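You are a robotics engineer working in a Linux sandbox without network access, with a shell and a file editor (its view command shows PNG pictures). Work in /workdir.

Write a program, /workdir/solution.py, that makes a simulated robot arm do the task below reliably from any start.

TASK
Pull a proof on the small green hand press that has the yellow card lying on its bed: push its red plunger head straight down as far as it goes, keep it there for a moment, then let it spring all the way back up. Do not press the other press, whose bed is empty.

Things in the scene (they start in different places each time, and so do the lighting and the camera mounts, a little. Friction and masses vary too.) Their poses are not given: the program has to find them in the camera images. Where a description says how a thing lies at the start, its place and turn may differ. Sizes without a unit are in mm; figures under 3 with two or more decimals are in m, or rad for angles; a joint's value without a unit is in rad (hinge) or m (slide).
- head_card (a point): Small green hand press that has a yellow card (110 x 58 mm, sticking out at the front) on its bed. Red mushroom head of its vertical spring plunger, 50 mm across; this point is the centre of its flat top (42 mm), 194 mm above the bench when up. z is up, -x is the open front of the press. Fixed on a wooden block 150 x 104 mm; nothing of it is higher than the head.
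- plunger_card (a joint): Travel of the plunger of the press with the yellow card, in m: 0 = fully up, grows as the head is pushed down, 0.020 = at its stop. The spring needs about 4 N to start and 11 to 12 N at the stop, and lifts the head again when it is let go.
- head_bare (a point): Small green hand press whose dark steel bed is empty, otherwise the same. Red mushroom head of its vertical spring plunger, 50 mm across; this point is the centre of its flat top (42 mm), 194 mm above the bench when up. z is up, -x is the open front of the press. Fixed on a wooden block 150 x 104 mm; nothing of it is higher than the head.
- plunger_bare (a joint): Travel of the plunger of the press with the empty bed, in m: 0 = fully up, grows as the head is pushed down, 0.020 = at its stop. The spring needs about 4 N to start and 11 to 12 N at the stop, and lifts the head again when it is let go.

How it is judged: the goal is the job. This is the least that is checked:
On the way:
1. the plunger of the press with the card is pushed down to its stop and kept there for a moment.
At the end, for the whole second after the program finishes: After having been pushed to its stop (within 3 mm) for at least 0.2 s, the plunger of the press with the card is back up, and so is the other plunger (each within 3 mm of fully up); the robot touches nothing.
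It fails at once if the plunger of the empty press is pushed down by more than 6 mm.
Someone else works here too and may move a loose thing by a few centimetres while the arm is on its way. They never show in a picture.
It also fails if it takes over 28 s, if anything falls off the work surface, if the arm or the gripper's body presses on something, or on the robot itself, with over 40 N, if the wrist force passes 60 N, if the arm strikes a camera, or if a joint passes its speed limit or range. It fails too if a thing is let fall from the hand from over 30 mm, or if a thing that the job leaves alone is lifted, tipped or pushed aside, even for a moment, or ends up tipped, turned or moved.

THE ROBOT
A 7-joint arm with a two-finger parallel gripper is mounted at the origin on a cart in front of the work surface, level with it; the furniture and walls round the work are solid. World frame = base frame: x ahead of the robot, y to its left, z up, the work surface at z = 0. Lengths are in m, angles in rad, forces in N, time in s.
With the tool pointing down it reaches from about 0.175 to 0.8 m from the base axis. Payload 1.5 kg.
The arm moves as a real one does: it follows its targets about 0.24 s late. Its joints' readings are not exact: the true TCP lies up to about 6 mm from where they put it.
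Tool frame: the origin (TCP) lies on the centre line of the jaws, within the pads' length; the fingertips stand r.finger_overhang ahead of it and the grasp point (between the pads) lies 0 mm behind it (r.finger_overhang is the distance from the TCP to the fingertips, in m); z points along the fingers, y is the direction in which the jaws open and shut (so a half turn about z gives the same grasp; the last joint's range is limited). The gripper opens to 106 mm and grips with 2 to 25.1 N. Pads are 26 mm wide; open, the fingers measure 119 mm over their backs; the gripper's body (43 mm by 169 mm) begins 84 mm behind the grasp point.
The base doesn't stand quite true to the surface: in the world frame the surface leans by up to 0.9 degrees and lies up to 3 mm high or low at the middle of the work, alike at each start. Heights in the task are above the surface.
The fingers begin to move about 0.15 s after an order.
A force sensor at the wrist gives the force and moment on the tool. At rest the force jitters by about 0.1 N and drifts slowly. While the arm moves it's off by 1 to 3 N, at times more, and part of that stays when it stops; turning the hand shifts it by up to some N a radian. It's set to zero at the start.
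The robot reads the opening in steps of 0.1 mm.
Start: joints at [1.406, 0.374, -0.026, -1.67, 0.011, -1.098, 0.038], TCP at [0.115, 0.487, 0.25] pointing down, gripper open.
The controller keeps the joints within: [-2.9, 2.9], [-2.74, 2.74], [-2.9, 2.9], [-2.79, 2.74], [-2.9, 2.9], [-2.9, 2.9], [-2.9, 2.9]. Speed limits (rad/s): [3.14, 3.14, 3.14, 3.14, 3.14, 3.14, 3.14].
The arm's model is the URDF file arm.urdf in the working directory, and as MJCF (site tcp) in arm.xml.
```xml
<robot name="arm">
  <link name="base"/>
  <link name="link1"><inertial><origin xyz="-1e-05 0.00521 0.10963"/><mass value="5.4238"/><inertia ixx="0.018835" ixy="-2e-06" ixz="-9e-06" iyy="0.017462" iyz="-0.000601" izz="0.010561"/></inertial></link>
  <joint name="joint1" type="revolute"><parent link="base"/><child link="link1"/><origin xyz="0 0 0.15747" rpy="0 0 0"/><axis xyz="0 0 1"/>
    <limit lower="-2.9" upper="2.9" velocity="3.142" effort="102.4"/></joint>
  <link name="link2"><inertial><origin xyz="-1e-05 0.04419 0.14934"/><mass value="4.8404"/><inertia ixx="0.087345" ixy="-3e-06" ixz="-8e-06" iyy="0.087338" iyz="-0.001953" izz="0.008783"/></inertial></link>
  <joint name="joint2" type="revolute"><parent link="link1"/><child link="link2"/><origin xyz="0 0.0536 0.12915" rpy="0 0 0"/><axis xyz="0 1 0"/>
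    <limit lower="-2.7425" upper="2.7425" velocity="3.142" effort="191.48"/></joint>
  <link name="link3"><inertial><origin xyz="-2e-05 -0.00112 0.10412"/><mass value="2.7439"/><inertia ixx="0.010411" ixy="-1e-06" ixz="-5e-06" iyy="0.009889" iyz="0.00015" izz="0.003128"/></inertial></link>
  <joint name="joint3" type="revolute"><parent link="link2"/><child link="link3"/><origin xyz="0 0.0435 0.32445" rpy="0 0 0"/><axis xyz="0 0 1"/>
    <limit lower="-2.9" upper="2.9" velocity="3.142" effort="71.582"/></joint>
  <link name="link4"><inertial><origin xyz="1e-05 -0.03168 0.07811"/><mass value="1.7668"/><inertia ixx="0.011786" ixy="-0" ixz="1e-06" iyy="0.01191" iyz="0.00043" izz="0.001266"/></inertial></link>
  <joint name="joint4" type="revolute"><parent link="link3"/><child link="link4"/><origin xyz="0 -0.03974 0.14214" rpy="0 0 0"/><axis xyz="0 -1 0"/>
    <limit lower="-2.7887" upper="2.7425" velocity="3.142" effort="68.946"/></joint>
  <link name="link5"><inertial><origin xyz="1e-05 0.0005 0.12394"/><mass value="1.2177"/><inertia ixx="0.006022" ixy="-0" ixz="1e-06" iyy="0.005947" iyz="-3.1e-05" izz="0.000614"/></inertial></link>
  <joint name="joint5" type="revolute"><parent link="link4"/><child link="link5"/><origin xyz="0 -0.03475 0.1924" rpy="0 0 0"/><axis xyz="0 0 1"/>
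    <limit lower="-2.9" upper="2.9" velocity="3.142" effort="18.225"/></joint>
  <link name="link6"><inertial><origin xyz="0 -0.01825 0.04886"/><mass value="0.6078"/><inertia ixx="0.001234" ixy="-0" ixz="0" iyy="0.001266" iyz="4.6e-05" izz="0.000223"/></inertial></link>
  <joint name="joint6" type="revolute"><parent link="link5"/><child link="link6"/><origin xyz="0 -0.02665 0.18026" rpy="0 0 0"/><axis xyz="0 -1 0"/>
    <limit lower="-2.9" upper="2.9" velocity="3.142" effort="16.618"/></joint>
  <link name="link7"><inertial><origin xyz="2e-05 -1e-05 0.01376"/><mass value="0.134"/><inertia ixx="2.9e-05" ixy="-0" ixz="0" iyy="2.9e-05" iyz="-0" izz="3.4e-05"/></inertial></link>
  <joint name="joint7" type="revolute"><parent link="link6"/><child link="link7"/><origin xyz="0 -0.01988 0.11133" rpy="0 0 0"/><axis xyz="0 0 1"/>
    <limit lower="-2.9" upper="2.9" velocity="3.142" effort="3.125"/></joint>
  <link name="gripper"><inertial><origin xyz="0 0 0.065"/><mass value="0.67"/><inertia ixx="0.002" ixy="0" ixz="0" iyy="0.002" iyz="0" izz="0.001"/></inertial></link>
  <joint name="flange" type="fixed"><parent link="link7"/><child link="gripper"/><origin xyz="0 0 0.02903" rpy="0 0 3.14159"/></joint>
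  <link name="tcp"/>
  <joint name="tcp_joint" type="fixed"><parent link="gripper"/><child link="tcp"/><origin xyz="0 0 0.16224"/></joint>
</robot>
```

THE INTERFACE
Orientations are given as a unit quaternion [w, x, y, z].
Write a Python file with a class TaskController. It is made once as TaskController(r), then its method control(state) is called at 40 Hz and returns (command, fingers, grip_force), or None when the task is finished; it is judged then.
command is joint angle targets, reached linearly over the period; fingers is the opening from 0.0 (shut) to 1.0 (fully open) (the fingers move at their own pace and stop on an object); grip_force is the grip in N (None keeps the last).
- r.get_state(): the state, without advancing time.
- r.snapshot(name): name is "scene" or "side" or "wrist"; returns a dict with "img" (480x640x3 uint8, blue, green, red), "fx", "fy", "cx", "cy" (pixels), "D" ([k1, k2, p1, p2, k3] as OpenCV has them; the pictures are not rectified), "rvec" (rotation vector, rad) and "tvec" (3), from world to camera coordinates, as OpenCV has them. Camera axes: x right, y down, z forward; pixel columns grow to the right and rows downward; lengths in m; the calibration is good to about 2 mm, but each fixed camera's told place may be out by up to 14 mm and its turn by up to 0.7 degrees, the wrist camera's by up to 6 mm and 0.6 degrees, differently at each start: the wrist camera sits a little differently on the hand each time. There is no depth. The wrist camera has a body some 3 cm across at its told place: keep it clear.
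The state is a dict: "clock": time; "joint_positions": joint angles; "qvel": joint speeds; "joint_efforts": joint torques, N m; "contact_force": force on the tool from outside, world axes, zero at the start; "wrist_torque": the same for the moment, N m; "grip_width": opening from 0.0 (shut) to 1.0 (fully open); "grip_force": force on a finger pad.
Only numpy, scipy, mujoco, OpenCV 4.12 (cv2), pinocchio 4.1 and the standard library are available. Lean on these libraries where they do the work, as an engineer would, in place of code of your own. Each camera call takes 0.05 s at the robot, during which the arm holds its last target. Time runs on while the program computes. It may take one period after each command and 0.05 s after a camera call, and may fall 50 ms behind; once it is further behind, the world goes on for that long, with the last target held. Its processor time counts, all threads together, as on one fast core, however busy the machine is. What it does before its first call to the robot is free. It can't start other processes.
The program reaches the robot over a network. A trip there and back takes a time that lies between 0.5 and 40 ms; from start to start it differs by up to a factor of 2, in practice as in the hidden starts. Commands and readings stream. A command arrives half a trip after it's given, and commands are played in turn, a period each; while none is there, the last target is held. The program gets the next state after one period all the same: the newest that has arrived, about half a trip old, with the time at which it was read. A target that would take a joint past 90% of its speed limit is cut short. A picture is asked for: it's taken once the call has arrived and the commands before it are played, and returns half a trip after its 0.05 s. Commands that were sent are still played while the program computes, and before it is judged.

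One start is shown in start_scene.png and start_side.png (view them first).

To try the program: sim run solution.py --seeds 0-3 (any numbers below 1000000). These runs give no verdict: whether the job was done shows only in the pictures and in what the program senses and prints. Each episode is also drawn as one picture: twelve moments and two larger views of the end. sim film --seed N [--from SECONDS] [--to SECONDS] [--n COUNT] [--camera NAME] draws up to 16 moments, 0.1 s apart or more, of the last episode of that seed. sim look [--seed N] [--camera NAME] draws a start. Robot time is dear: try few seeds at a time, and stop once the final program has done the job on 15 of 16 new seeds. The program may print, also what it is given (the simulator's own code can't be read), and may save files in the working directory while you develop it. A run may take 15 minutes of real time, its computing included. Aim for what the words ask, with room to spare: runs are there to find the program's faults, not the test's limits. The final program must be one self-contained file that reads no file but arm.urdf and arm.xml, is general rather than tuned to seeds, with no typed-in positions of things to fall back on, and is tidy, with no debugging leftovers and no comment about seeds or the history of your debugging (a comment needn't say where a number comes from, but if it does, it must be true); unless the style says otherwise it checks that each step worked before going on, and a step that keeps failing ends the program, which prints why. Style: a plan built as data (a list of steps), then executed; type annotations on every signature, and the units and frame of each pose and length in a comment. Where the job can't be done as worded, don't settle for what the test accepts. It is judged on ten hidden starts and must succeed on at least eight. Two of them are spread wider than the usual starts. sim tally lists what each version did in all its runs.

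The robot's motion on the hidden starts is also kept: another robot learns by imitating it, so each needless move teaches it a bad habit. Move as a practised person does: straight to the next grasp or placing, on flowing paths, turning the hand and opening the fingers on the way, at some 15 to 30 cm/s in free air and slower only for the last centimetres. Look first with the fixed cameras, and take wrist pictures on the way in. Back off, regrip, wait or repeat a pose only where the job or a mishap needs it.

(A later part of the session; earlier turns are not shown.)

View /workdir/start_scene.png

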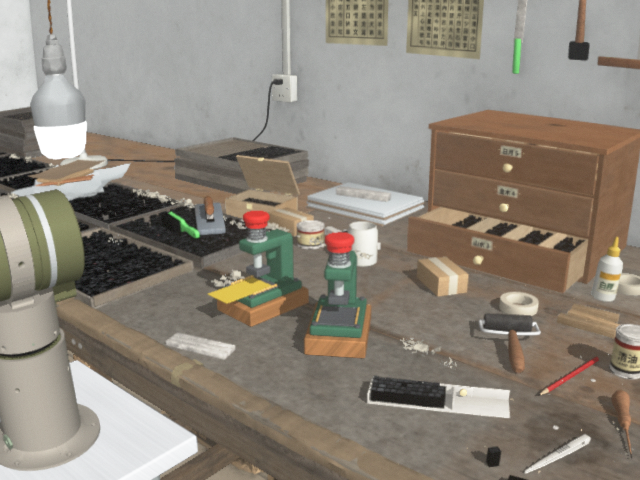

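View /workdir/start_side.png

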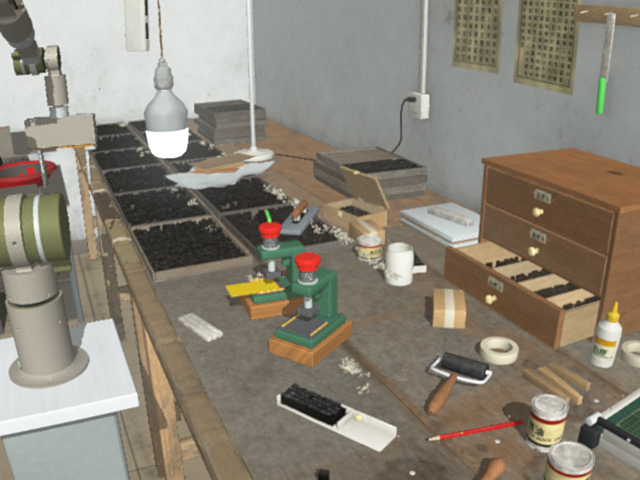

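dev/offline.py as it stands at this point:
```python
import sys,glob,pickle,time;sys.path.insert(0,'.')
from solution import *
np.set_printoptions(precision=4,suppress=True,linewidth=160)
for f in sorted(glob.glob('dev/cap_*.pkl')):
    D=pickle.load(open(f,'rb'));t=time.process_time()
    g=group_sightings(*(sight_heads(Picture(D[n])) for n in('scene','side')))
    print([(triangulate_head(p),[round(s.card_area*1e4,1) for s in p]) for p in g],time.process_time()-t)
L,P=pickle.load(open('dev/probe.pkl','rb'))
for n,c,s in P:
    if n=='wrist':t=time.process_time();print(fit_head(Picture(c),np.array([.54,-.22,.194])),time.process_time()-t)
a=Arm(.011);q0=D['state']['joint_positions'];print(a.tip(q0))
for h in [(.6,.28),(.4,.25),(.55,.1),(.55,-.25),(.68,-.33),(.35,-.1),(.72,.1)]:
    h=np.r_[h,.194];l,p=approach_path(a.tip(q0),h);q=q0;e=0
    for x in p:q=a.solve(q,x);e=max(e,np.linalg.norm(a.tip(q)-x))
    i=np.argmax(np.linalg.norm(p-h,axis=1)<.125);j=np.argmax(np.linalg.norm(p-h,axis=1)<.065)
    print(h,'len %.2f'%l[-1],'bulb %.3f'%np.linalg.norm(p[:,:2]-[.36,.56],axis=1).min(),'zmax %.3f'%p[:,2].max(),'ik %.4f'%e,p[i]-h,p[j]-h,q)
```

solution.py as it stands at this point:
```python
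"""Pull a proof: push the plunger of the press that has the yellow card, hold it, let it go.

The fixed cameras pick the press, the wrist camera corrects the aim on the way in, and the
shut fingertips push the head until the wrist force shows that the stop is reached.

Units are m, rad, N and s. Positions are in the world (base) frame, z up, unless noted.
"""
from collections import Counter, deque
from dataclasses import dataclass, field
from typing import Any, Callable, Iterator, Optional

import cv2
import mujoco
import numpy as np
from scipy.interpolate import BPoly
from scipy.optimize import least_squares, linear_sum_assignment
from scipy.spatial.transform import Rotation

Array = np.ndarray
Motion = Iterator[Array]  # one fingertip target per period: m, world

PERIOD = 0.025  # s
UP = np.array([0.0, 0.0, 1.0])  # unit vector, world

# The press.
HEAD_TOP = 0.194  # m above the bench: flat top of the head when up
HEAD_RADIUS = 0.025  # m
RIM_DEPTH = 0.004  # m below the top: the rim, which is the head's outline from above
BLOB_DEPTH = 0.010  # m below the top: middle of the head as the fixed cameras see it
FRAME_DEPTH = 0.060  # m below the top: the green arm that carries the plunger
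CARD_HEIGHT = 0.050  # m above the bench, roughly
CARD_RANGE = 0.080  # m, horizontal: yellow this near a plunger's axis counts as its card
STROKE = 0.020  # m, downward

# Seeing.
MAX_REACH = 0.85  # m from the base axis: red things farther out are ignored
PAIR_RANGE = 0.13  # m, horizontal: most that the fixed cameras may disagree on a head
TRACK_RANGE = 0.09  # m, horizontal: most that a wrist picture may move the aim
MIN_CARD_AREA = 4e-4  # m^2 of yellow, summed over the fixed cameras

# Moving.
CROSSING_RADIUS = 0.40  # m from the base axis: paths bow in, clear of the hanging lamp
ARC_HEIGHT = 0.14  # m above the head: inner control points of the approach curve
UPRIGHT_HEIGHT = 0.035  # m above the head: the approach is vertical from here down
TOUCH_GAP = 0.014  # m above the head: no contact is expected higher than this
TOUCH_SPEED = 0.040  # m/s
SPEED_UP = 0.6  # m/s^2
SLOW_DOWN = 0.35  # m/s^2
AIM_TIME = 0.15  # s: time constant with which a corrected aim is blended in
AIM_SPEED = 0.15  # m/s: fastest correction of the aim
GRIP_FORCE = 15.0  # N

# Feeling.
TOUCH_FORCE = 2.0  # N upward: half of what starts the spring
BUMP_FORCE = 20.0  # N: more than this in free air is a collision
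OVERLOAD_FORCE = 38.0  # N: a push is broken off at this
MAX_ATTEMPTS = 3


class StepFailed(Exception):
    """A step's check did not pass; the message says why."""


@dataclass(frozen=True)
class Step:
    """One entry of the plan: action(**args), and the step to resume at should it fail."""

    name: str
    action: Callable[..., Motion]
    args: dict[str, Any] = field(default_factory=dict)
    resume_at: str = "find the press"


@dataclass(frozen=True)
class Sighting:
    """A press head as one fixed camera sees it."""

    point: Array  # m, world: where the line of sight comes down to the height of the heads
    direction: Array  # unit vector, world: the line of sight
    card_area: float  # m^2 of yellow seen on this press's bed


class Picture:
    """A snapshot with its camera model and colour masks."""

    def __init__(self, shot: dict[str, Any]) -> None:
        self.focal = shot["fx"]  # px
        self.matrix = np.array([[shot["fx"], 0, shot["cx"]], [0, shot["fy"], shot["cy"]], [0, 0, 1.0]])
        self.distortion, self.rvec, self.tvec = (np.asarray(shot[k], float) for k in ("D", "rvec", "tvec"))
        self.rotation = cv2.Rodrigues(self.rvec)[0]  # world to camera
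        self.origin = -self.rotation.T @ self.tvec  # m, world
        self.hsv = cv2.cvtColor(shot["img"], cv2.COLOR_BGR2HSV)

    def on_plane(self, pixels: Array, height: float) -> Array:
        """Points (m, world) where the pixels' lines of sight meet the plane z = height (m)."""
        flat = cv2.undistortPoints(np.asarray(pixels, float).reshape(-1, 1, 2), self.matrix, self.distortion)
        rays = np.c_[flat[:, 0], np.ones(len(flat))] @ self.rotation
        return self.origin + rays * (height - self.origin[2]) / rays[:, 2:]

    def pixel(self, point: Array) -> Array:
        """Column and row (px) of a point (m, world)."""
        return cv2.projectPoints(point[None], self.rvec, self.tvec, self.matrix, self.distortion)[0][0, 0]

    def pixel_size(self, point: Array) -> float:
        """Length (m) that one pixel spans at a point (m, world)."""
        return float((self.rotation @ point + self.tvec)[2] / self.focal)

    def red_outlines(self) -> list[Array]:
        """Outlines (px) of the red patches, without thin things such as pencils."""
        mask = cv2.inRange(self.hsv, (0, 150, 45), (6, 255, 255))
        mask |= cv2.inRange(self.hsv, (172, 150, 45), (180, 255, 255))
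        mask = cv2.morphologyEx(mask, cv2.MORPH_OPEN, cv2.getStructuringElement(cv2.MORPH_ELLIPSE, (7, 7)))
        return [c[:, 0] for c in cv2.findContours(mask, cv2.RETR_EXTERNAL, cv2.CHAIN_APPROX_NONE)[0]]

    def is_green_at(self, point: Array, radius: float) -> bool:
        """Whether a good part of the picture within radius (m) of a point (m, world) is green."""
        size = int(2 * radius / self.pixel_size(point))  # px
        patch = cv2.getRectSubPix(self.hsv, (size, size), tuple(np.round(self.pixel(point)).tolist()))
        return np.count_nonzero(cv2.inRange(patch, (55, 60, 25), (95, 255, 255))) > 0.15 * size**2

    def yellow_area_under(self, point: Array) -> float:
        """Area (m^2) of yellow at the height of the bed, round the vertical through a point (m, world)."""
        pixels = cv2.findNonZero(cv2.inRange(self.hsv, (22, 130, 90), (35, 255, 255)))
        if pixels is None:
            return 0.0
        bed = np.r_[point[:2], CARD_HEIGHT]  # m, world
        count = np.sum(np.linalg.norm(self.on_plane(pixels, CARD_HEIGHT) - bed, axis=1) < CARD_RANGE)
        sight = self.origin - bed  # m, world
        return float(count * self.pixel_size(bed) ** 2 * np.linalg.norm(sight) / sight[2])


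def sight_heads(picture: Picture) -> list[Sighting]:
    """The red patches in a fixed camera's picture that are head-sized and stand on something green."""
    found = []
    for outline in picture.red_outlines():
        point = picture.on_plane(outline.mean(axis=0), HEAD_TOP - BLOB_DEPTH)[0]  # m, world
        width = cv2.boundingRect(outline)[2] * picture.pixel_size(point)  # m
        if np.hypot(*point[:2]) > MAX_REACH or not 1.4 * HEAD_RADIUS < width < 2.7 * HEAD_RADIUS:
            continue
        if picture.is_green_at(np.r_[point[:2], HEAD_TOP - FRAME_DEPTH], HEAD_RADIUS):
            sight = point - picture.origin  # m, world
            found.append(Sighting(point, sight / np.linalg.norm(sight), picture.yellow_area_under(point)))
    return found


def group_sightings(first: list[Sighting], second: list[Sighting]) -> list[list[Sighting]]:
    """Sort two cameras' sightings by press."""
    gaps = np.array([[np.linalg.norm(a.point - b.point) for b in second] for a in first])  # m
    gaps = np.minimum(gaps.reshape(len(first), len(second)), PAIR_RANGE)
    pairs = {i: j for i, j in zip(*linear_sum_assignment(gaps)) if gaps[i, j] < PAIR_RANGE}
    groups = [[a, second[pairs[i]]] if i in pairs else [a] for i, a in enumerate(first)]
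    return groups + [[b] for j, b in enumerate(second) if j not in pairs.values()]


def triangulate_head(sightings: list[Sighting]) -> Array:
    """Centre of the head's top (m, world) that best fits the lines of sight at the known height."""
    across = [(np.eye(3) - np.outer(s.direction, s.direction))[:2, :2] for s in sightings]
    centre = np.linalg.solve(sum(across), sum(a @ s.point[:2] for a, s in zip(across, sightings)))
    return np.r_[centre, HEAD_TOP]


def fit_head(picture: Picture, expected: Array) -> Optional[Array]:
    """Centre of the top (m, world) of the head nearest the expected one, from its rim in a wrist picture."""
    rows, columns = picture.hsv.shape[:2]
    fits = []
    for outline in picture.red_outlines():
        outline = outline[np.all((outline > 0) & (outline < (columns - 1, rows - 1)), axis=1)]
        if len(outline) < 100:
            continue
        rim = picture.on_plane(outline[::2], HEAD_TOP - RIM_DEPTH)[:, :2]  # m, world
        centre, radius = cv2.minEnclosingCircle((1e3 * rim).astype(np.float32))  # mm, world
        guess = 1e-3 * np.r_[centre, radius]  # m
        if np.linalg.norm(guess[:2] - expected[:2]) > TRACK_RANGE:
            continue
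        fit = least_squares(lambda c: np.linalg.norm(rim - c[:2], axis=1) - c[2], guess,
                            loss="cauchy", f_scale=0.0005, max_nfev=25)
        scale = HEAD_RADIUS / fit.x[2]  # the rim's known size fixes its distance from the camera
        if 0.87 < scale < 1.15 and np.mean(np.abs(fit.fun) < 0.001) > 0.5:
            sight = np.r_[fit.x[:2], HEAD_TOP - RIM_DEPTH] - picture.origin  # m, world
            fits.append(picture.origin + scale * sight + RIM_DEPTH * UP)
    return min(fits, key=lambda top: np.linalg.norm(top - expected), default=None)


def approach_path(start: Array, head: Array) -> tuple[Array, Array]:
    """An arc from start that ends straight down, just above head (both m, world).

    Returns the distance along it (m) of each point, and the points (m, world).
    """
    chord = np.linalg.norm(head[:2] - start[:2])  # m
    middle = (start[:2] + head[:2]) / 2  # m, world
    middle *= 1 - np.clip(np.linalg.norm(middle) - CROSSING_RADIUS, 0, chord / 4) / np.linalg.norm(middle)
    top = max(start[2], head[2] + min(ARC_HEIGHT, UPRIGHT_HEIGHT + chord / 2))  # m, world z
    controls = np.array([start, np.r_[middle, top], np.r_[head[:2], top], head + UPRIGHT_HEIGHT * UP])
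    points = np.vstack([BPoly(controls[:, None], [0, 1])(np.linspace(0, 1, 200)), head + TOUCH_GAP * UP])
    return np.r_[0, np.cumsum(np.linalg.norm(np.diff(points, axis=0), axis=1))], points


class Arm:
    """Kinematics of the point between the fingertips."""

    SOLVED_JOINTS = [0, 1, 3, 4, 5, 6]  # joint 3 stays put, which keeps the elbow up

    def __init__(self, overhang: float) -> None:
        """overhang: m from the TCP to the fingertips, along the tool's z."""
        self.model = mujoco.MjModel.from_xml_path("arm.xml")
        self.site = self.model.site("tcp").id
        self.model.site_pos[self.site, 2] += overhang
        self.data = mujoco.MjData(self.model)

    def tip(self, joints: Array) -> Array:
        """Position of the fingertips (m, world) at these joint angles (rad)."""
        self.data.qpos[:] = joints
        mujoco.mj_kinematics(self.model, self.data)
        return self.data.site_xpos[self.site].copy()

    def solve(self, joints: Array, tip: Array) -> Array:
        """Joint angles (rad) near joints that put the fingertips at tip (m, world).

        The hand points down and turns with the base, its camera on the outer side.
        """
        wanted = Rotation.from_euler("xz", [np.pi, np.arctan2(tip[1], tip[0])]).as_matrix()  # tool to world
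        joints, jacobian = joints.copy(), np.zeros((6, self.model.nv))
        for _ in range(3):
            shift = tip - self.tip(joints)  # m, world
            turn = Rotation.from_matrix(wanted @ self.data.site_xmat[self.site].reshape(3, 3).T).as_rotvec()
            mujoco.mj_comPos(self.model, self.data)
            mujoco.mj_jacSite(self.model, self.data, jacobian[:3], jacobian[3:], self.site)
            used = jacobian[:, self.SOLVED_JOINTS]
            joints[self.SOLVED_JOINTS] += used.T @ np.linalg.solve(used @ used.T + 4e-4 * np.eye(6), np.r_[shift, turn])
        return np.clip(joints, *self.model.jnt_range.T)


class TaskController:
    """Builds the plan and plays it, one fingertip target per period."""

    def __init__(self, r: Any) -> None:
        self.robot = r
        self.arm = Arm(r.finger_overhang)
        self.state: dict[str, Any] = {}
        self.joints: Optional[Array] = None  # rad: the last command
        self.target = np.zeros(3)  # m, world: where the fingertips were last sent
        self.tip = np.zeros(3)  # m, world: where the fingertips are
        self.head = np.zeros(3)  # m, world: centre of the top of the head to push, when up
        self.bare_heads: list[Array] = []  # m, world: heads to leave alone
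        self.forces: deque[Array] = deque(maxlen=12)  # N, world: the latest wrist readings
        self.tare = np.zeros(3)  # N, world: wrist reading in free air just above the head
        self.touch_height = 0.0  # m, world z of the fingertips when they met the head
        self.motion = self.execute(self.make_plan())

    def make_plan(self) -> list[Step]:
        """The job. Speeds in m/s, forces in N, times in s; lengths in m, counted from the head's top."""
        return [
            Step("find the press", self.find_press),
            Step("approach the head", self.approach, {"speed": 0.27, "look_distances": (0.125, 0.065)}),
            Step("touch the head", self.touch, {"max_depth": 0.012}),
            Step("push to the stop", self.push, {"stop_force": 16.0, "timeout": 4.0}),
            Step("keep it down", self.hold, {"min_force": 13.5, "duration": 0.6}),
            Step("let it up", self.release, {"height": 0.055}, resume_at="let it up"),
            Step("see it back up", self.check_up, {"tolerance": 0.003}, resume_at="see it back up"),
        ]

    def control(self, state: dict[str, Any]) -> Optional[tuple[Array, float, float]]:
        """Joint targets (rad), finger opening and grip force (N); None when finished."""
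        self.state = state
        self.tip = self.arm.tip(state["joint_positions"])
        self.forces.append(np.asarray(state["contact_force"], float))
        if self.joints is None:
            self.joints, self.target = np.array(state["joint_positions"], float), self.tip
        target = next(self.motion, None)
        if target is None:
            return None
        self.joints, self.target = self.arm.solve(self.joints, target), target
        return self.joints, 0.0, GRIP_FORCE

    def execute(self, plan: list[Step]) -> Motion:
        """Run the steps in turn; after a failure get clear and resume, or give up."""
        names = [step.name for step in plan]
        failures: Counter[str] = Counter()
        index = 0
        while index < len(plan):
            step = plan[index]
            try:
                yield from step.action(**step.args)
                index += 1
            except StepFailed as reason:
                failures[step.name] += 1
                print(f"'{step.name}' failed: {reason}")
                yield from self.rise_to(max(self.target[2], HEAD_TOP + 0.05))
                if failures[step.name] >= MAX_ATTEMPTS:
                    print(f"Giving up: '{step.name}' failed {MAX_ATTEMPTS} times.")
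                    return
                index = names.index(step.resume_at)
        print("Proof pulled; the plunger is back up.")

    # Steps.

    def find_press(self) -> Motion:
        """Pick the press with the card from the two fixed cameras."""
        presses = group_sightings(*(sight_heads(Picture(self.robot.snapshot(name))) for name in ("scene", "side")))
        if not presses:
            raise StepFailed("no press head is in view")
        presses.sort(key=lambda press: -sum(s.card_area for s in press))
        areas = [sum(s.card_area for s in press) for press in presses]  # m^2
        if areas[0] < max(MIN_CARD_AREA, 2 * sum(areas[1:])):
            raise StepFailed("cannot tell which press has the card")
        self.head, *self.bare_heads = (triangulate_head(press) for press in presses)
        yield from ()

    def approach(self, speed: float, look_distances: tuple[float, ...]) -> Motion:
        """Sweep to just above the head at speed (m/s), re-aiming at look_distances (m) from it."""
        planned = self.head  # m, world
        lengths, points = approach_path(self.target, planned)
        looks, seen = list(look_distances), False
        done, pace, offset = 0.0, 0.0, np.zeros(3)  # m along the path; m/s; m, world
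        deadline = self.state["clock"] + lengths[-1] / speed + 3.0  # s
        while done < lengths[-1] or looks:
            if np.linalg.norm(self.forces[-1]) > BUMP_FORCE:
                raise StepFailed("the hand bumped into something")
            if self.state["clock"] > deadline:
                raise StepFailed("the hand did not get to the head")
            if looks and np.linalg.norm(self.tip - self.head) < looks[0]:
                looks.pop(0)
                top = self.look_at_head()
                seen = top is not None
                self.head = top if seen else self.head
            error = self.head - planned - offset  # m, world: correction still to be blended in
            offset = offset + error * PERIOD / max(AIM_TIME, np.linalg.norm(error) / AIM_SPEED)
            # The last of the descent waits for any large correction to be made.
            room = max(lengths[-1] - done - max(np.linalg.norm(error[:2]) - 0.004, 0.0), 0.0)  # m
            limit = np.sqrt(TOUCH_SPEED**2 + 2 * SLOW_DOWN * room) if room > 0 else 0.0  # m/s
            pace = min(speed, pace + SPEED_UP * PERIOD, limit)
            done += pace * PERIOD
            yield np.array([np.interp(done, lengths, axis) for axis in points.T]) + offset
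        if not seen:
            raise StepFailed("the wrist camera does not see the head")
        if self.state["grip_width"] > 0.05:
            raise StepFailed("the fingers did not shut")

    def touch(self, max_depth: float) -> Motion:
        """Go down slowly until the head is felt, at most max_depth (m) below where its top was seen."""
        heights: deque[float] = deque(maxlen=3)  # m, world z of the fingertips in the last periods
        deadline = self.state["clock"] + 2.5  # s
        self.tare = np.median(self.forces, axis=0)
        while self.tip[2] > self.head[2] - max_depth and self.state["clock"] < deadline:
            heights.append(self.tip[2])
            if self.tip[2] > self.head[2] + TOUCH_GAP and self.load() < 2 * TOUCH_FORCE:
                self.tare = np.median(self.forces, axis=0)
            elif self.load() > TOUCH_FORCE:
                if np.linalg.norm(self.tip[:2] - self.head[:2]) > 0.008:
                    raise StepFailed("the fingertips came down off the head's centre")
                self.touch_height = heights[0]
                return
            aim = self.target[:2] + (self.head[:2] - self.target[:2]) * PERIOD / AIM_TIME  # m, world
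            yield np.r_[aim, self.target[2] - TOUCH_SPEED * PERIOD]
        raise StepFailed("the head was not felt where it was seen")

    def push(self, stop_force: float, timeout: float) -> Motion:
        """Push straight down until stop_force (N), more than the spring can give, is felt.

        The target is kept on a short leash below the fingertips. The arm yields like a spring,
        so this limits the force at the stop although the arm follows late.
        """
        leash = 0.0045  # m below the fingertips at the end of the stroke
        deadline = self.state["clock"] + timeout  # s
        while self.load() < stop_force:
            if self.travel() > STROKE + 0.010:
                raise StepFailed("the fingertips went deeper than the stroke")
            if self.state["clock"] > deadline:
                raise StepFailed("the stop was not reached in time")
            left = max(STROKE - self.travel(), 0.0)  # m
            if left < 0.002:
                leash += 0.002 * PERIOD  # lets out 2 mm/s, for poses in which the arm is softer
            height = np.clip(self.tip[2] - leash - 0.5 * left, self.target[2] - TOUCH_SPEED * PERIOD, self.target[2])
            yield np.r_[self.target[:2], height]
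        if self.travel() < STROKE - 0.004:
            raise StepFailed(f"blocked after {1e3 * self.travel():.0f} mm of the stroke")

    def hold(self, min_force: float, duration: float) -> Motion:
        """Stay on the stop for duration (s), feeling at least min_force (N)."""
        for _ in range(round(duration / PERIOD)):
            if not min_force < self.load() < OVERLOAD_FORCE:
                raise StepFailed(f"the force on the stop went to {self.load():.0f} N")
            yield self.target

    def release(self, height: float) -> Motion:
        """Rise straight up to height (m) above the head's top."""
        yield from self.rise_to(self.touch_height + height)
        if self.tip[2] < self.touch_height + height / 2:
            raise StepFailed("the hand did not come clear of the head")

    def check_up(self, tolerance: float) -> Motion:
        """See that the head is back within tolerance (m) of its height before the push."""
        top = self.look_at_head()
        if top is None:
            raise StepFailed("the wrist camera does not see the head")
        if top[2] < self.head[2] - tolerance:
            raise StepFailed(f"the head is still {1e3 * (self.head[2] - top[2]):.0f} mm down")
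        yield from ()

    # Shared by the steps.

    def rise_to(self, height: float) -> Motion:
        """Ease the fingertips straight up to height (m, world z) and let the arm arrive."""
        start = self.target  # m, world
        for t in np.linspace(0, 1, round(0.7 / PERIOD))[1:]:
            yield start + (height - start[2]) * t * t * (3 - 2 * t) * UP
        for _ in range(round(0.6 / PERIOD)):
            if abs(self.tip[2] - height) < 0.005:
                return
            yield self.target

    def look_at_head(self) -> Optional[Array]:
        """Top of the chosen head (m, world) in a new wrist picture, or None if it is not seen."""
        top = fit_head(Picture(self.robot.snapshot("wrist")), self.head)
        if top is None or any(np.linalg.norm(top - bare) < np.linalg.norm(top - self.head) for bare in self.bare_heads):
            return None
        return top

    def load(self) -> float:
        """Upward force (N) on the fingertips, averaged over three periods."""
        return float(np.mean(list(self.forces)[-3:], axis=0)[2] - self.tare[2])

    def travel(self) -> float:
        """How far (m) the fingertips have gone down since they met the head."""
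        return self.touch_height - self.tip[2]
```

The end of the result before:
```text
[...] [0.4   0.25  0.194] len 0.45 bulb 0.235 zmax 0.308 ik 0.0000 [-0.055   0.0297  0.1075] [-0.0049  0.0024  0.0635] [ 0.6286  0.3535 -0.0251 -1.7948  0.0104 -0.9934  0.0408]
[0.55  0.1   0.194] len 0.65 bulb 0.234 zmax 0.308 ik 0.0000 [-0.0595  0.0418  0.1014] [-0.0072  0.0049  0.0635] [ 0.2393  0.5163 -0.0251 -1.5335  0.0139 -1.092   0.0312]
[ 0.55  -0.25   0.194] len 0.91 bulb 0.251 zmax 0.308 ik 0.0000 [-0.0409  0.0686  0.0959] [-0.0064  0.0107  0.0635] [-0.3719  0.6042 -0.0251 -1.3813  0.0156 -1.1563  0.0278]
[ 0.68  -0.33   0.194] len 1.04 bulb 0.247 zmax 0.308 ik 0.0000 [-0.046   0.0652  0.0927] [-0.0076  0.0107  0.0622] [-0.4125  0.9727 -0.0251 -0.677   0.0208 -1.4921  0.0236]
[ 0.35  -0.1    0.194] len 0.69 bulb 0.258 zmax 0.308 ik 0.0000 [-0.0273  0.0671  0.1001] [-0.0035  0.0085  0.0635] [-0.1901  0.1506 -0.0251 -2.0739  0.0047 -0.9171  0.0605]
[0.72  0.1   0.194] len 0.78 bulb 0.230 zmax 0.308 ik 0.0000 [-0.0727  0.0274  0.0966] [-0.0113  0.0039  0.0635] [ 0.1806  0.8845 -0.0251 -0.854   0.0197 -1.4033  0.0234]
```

```bash
cd /workdir; for s in $(seq 10 33); do sim look --seed $s --camera scene; sim look --seed $s --camera side; done > dev/looks.txt; cat > dev/col.py <<'E'
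import sys,glob,pickle,time;sys.path.insert(0,'.')
from solution import *
np.set_printoptions(precision=3,suppress=True,linewidth=160)
D=pickle.load(open(sorted(glob.glob('dev/cap_*.pkl'))[3],'rb'))
P=Picture(D['scene'])
print(P.hsv[194:214,282]);print(P.hsv[222:236,284])
for o in P.red_outlines():
    p=P.on_plane(o.mean(0),.184)[0];print(cv2.boundingRect(o),p,P.is_green_at(np.r_[p[:2],.134],.025))
D=pickle.load(open(sorted(glob.glob('dev/cap_*.pkl'))[1],'rb'))
fs=[l.split()[-1] for l in open('dev/looks.txt')];T=[]
for i,f in enumerate(fs):
    n=('scene','side')[i%2];im=cv2.imread(f);P=Picture({**D[n],'img':im});s=sight_heads(P)
    print(10+i//2,n,[(x.point[:2],round(x.card_area*1e4)) for x in s]);T.append(im[150:390,170:490])
cv2.imwrite('pics/m.png',np.vstack([np.hstack(T[i:i+6]) for i in range(0,48,6)]))
E
python3 dev/col.py
```

View /workdir/pics/m.png

```text
[[ 14  73 186]
 [  6 115 227]
 [  1 170 247]
 [  1 176 249]
 [  1 176 249]
 [  1 176 249]
 [  1 180 248]
 [  1 175 241]
 [  1 182 216]
 [  2 178 179]
 [  2 169 160]
 [  1 167 157]
 [  2 172 156]
 [  2 168 156]
 [  1 170 156]
 [  1 168 156]
 [  2 167 153]
 [  2 145 139]
 [  4  71 107]
 [  0  11 118]]
[[ 23   8 136]
 [ 30   4 134]
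 [ 45  12 133]
 [ 60  16 110]
 [ 60  44  93]
 [ 62  53  91]
 [ 64  57  94]
 [ 60  54  94]
 [ 65  54  94]
 [ 63  54  94]
 [ 64  58  93]
 [ 63  54  94]
 [ 62  42  97]
 [ 60  15 121]]
(401, 205, 26, 17) [ 0.683 -0.173  0.184] True
(270, 196, 24, 15) [0.607 0.088 0.184] False
10 scene [(array([ 0.572, -0.209]), 0), (array([0.542, 0.132]), 55)]
10 side [(array([ 0.543, -0.295]), 0), (array([0.497, 0.006]), 44)]
11 scene [(array([ 0.399, -0.203]), 0), (array([0.622, 0.173]), 54)]
11 side [(array([ 0.381, -0.258]), 0), (array([0.56 , 0.031]), 34)]
12 scene [(array([ 0.459, -0.112]), 65)]
12 side [(array([ 0.415, -0.188]), 52), (array([0.521, 0.078]), 1)]
13 scene [(array([ 0.584, -0.062]), 62), (array([0.545, 0.259]), 0)]
13 side [(array([ 0.509, -0.172]), 53), (array([0.445, 0.067]), 0)]
14 scene [(array([ 0.567, -0.047]), 58), (array([0.491, 0.126]), 0)]
14 side [(array([ 0.568, -0.098]), 63), (array([0.501, 0.086]), 0)]
15 scene [(array([ 0.535, -0.097]), 0), (array([0.585, 0.147]), 59)]
15 side [(array([ 0.488, -0.19 ]), 0), (array([0.526, 0.01 ]), 49)]
16 scene [(array([ 0.445, -0.103]), 61), (array([0.607, 0.147]), 0)]
16 side [(array([ 0.454, -0.111]), 53), (array([0.613, 0.12 ]), 1)]
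17 scene [(array([ 0.494, -0.125]), 0), (array([0.485, 0.065]), 52)]
17 side [(array([ 0.483, -0.176]), 0), (array([0.478, 0.001]), 42)]
18 scene [(array([ 0.447, -0.267]), 23), (array([0.432, 0.041]), 0)]
18 side [(array([ 0.472, -0.276]), 46), (array([0.456, 0.036]), 0)]
19 scene [(array([ 0.4  , -0.148]), 43), (array([0.521, 0.155]), 0)]
19 side [(array([ 0.401, -0.189]), 37), (array([0.507, 0.09 ]), 0)]
20 scene [(array([ 0.586, -0.126]), 62), (array([0.606, 0.066]), 0)]
20 side [(array([ 0.524, -0.223]), 49), (array([ 0.546, -0.054]), 0)]
21 scene [(array([ 0.552, -0.027]), 0), (array([0.715, 0.21 ]), 57)]
21 side [(array([ 0.509, -0.146]), 0), (array([0.626, 0.025]), 14)]
22 scene [(array([0.601, 0.175]), 0)]
22 side [(array([ 0.547, -0.192]), 47), (array([0.557, 0.018]), 1)]
23 scene [(array([ 0.655, -0.029]), 0), (array([0.733, 0.173]), 58)]
23 side [(array([ 0.594, -0.134]), 0), (array([0.648, 0.031]), 38)]
24 scene [(array([ 0.605, -0.079]), 63), (array([0.553, 0.107]), 0)]
24 side [(array([ 0.595, -0.185]), 55), (array([ 0.55 , -0.012]), 0)]
25 scene [(array([ 0.474, -0.245]), 0), (array([ 0.429, -0.035]), 49)]
25 side [(array([ 0.515, -0.237]), 0), (array([ 0.465, -0.025]), 48)]
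26 scene [(array([ 0.483, -0.069]), 0), (array([0.498, 0.186]), 20)]
26 side [(array([ 0.454, -0.185]), 0), (array([0.471, 0.024]), 55)]
27 scene [(array([ 0.728, -0.073]), 60), (array([0.577, 0.243]), 0)]
27 side [(array([ 0.663, -0.161]), 47), (array([0.509, 0.125]), 0)]
28 scene [(array([ 0.615, -0.063]), 0), (array([0.608, 0.209]), 61)]
28 side [(array([ 0.584, -0.164]), 1), (array([0.588, 0.09 ]), 52)]
29 scene [(array([ 0.545, -0.287]), 0), (array([0.541, 0.119]), 61)]
29 side [(array([ 0.561, -0.31 ]), 0), (array([0.564, 0.101]), 50)]
30 scene [(array([0.533, 0.05 ]), 0), (array([0.604, 0.25 ]), 64)]
30 side [(array([ 0.465, -0.07 ]), 1), (array([0.505, 0.077]), 37)]
31 scene [(array([ 0.521, -0.221]), 52), (array([ 0.603, -0.001]), 0)]
31 side [(array([ 0.484, -0.304]), 42), (array([ 0.541, -0.127]), 0)]
32 scene [(array([ 0.627, -0.181]), 65), (array([0.44 , 0.184]), 0)]
32 side [(array([ 0.629, -0.212]), 60), (array([0.432, 0.131]), 0)]
33 scene [(array([ 0.529, -0.19 ]), 55), (array([0.437, 0.112]), 0)]
33 side [(array([ 0.501, -0.226]), 42), (array([0.434, 0.086]), 0)]
```

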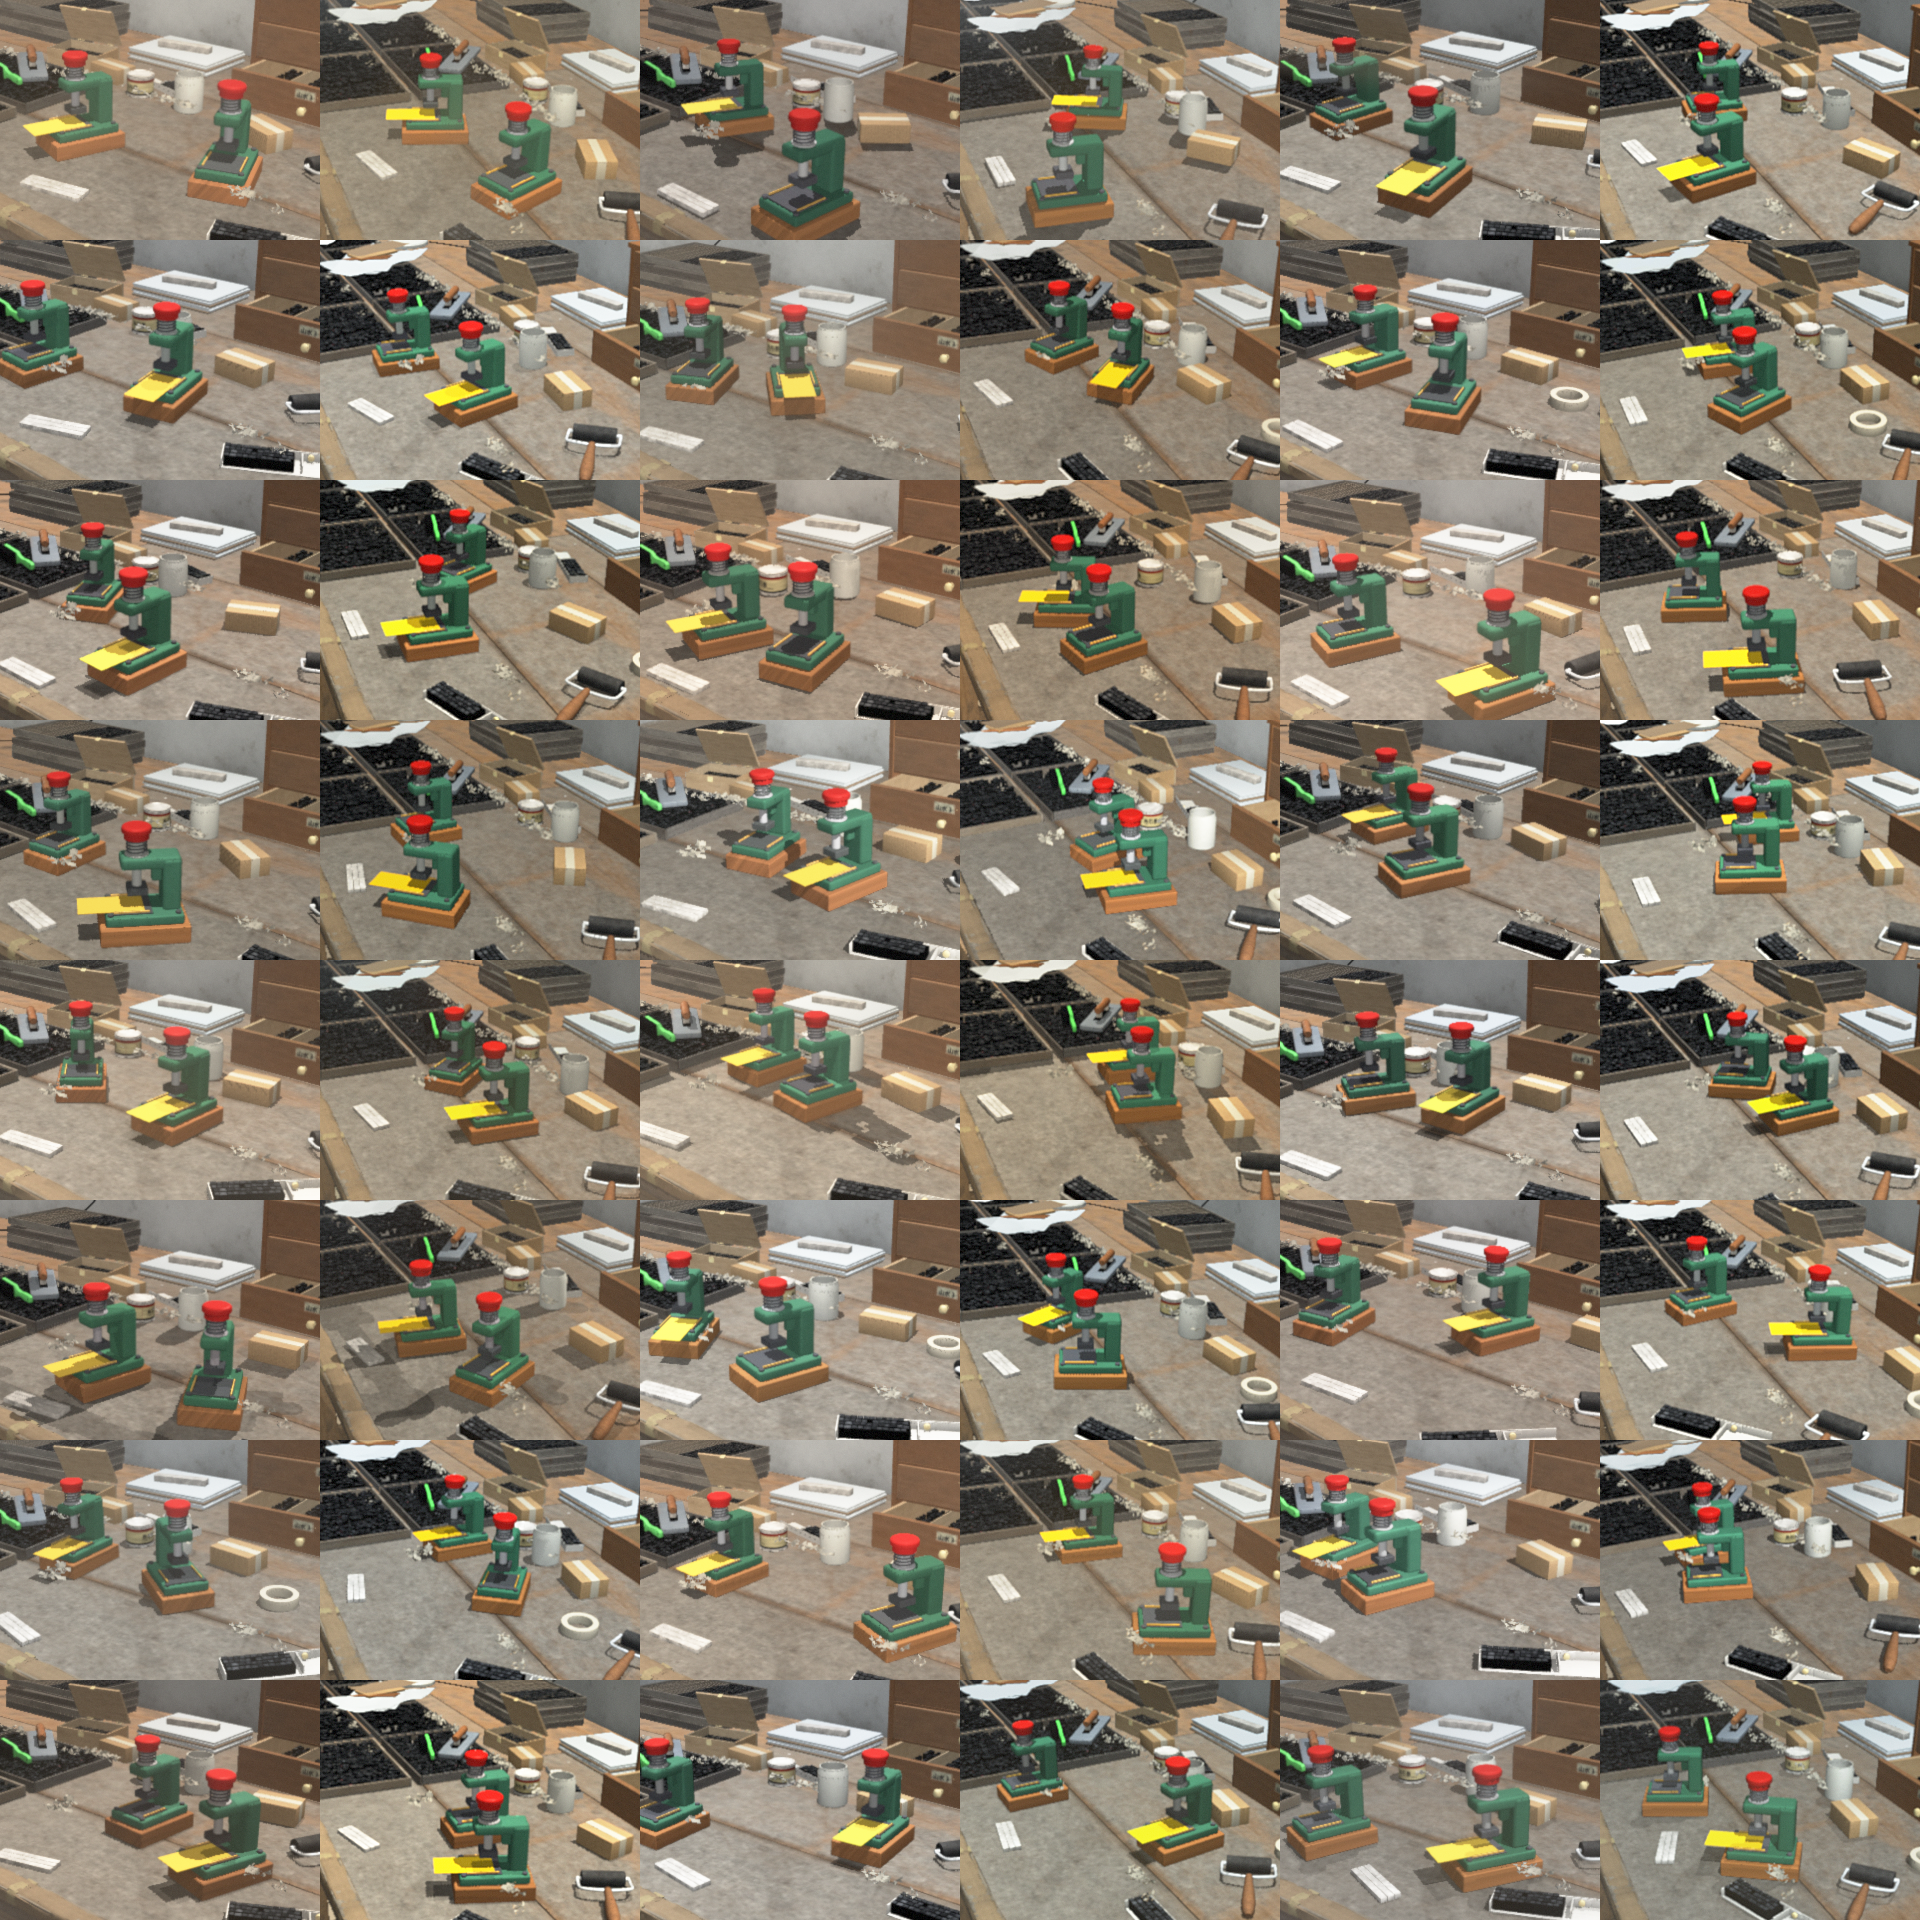

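```bash
cd /workdir; python3 - <<'E'
import re
s=open('solution.py').read()
s=s.replace("(0, 150, 45), (6, 255, 255)","(0, 110, 45), (5, 255, 255)").replace("(172, 150, 45)","(172, 110, 45)")
s=s.replace("(55, 60, 25), (95, 255, 255))) > 0.15","(40, 28, 25), (95, 255, 255))) > 0.12").replace("(22, 130, 90)","(22, 105, 90)")
open('solution.py','w').write(s)
E
cat > dev/col.py <<'E'
import sys,glob,pickle,time;sys.path.insert(0,'.')
from solution import *
np.set_printoptions(precision=3,suppress=True,linewidth=160)
D=pickle.load(open(sorted(glob.glob('dev/cap_*.pkl'))[1],'rb'))
fs=[l.split()[-1] for l in open('dev/looks.txt')];T=[]
for i,f in enumerate(fs):
    n=('scene','side')[i%2];im=cv2.imread(f);P=Picture({**D[n],'img':im});s=sight_heads(P);o=[]
    for x in s:
        u=P.pixel(x.point).astype(int);h=P.hsv[u[1]-4:u[1]+5,u[0]-6:u[0]+7].reshape(-1,3).astype(int);h[:,0]=(h[:,0]+90)%180-90
        g=P.pixel(np.r_[x.point[:2],.134]).astype(int);k=int(.025/P.pixel_size(x.point))
        gf=cv2.inRange(P.hsv[g[1]-k:g[1]+k,g[0]-k:g[0]+k],(40,28,25),(95,255,255)).mean()/255
        w=min((cv2.boundingRect(c)[2]*P.pixel_size(x.point) for c in P.red_outlines() if np.linalg.norm(c.mean(0)-u)<4))
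        o.append(f"H{h[:,0].min()}..{h[:,0].max()} S{h[:,1].min()} g{gf:.2f} w{w*1e3:.0f} card{x.card_area*1e4:.0f}")
    print(10+i//2,n,len(P.red_outlines()),o)
E
python3 dev/col.py; python3 dev/offline.py | head -13
```

```text
10 scene 2 ['H1..2 S169 g0.56 w48 card0', 'H1..3 S173 g0.52 w50 card56']
10 side 4 ['H1..3 S185 g0.55 w46 card0', 'H1..3 S182 g0.50 w48 card45']
11 scene 3 ['H0..2 S183 g0.54 w49 card0', 'H0..2 S184 g0.45 w47 card55']
11 side 4 ['H2..4 S186 g0.47 w45 card0', 'H1..3 S183 g0.46 w43 card35']
12 scene 2 ['H0..2 S177 g0.57 w49 card66', 'H0..3 S171 g0.53 w48 card0']
12 side 4 ['H0..2 S198 g0.52 w45 card53', 'H-1..3 S201 g0.62 w46 card1']
13 scene 3 ['H0..1 S181 g0.59 w51 card63', 'H0..2 S176 g0.59 w51 card0']
13 side 4 ['H0..2 S197 g0.51 w47 card54', 'H0..2 S200 g0.55 w49 card0']
14 scene 3 ['H1..2 S154 g0.61 w45 card58', 'H0..2 S171 g0.55 w47 card0']
14 side 4 ['H0..2 S205 g0.57 w46 card64', 'H0..3 S207 g0.57 w51 card0']
15 scene 2 ['H0..2 S175 g0.60 w46 card0', 'H-1..2 S177 g0.53 w48 card60']
15 side 4 ['H-1..2 S201 g0.54 w46 card0', 'H0..3 S203 g0.53 w46 card51']
16 scene 2 ['H0..2 S183 g0.53 w47 card62', 'H0..2 S184 g0.60 w47 card1']
16 side 4 ['H0..3 S205 g0.52 w50 card54', 'H-1..3 S202 g0.60 w48 card1']
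17 scene 2 ['H0..1 S177 g0.54 w49 card0', 'H0..1 S179 g0.47 w49 card53']
17 side 4 ['H0..3 S207 g0.61 w48 card0', 'H0..2 S208 g0.47 w50 card42']
18 scene 3 ['H1..2 S167 g0.47 w47 card56', 'H0..2 S177 g0.48 w45 card0']
18 side 5 ['H0..3 S203 g0.49 w48 card46', 'H0..3 S197 g0.53 w51 card0']
19 scene 2 ['H0..2 S186 g0.47 w47 card43', 'H0..2 S189 g0.56 w46 card0']
19 side 4 ['H-1..2 S206 g0.47 w48 card37', 'H-1..3 S208 g0.56 w46 card0']
20 scene 3 ['H0..1 S175 g0.52 w49 card64', 'H0..2 S178 g0.57 w49 card0']
20 side 4 ['H0..2 S196 g0.50 w45 card49', 'H0..2 S199 g0.49 w43 card0']
21 scene 2 ['H-1..2 S187 g0.57 w49 card0', 'H-1..3 S188 g0.50 w48 card58']
21 side 4 ['H-1..2 S202 g0.44 w47 card1', 'H-1..3 S200 g0.51 w42 card15']
22 scene 2 ['H1..3 S147 g0.53 w46 card57', 'H1..2 S171 g0.63 w47 card1']
22 side 4 ['H1..4 S183 g0.45 w46 card47', 'H1..4 S178 g0.57 w45 card1']
23 scene 3 ['H1..2 S163 g0.50 w48 card0', 'H1..3 S170 g0.52 w48 card61']
23 side 4 ['H0..3 S205 g0.62 w45 card0', 'H0..3 S205 g0.37 w44 card39']
24 scene 2 ['H0..2 S181 g0.55 w43 card65', 'H0..2 S186 g0.48 w46 card0']
24 side 4 ['H-1..2 S196 g0.46 w44 card55', 'H-2..3 S204 g0.52 w44 card0']
25 scene 4 ['H0..2 S185 g0.57 w46 card1', 'H0..2 S188 g0.50 w46 card50']
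25 side 4 ['H1..3 S188 g0.54 w48 card0', 'H1..3 S192 g0.44 w49 card48']
26 scene 2 ['H0..1 S173 g0.52 w47 card0', 'H0..2 S173 g0.61 w50 card69']
26 side 4 ['H0..2 S203 g0.54 w45 card0', 'H0..2 S202 g0.60 w46 card56']
27 scene 2 ['H0..2 S186 g0.53 w49 card62', 'H-1..2 S185 g0.59 w52 card1']
27 side 4 ['H-1..2 S208 g0.50 w47 card47', 'H0..2 S204 g0.58 w50 card0']
28 scene 2 ['H0..2 S151 g0.59 w48 card1', 'H0..2 S169 g0.51 w48 card63']
28 side 4 ['H-1..2 S198 g0.59 w46 card2', 'H0..3 S203 g0.54 w47 card53']
29 scene 2 ['H0..1 S178 g0.47 w47 card0', 'H0..1 S181 g0.52 w46 card63']
29 side 4 ['H1..2 S195 g0.46 w48 card0', 'H1..3 S193 g0.50 w47 card51']
30 scene 2 ['H0..1 S165 g0.55 w48 card2', 'H0..2 S168 g0.57 w51 card67']
30 side 4 ['H0..2 S192 g0.60 w43 card2', 'H0..2 S204 g0.24 w46 card38']
31 scene 2 ['H0..3 S162 g0.49 w49 card53', 'H1..3 S159 g0.53 w49 card0']
31 side 4 ['H0..3 S177 g0.50 w47 card42', 'H0..3 S186 g0.48 w47 card0']
32 scene 2 ['H0..1 S181 g0.56 w47 card68', 'H0..2 S180 g0.63 w49 card0']
32 side 4 ['H1..3 S183 g0.49 w47 card61', 'H-1..3 S187 g0.51 w49 card1']
33 scene 2 ['H1..2 S159 g0.47 w47 card57', 'H0..3 S173 g0.49 w47 card0']
33 side 4 ['H1..3 S186 g0.51 w46 card43', 'H0..2 S187 g0.52 w50 card1']
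[(array([ 0.5886, -0.2497,  0.194 ]), [64.0, 59.9]), (array([0.4745, 0.1074, 0.194 ]), [0.0, 0.1])] 0.019831719999999997
[(array([ 0.5478, -0.2221,  0.194 ]), [64.4, 62.8]), (array([0.552 , 0.1839, 0.194 ]), [0.0, 0.0])] 0.01237598300000009
[(array([ 0.4989, -0.1982,  0.194 ]), [0.0, 1.9]), (array([0.5773, 0.1067, 0.194 ]), [57.2, 58.2])] 0.016223969999999976
[(array([ 0.662 , -0.1838,  0.194 ]), [0.7, 0.1]), (array([0.5805, 0.068 , 0.194 ]), [56.3, 51.4])] 0.012219435
None 0.006652898000000018
[ 0.5498 -0.2118  0.1901] 0.012399281999999845
[ 0.5487 -0.2101  0.1885] 0.006783532999999897
[ 0.5489 -0.2091  0.1941] 0.0074484079999999064
[ 0.549  -0.2091  0.1927] 0.007646280999999977
[ 0.5495 -0.2094  0.1938] 0.008263869999999951
[ 0.5497 -0.2094  0.1938] 0.009466054000000002
[ 0.5496 -0.2093  0.1736] 0.013633712000000076
[ 0.5491 -0.2093  0.1934] 0.00809685300000007
```

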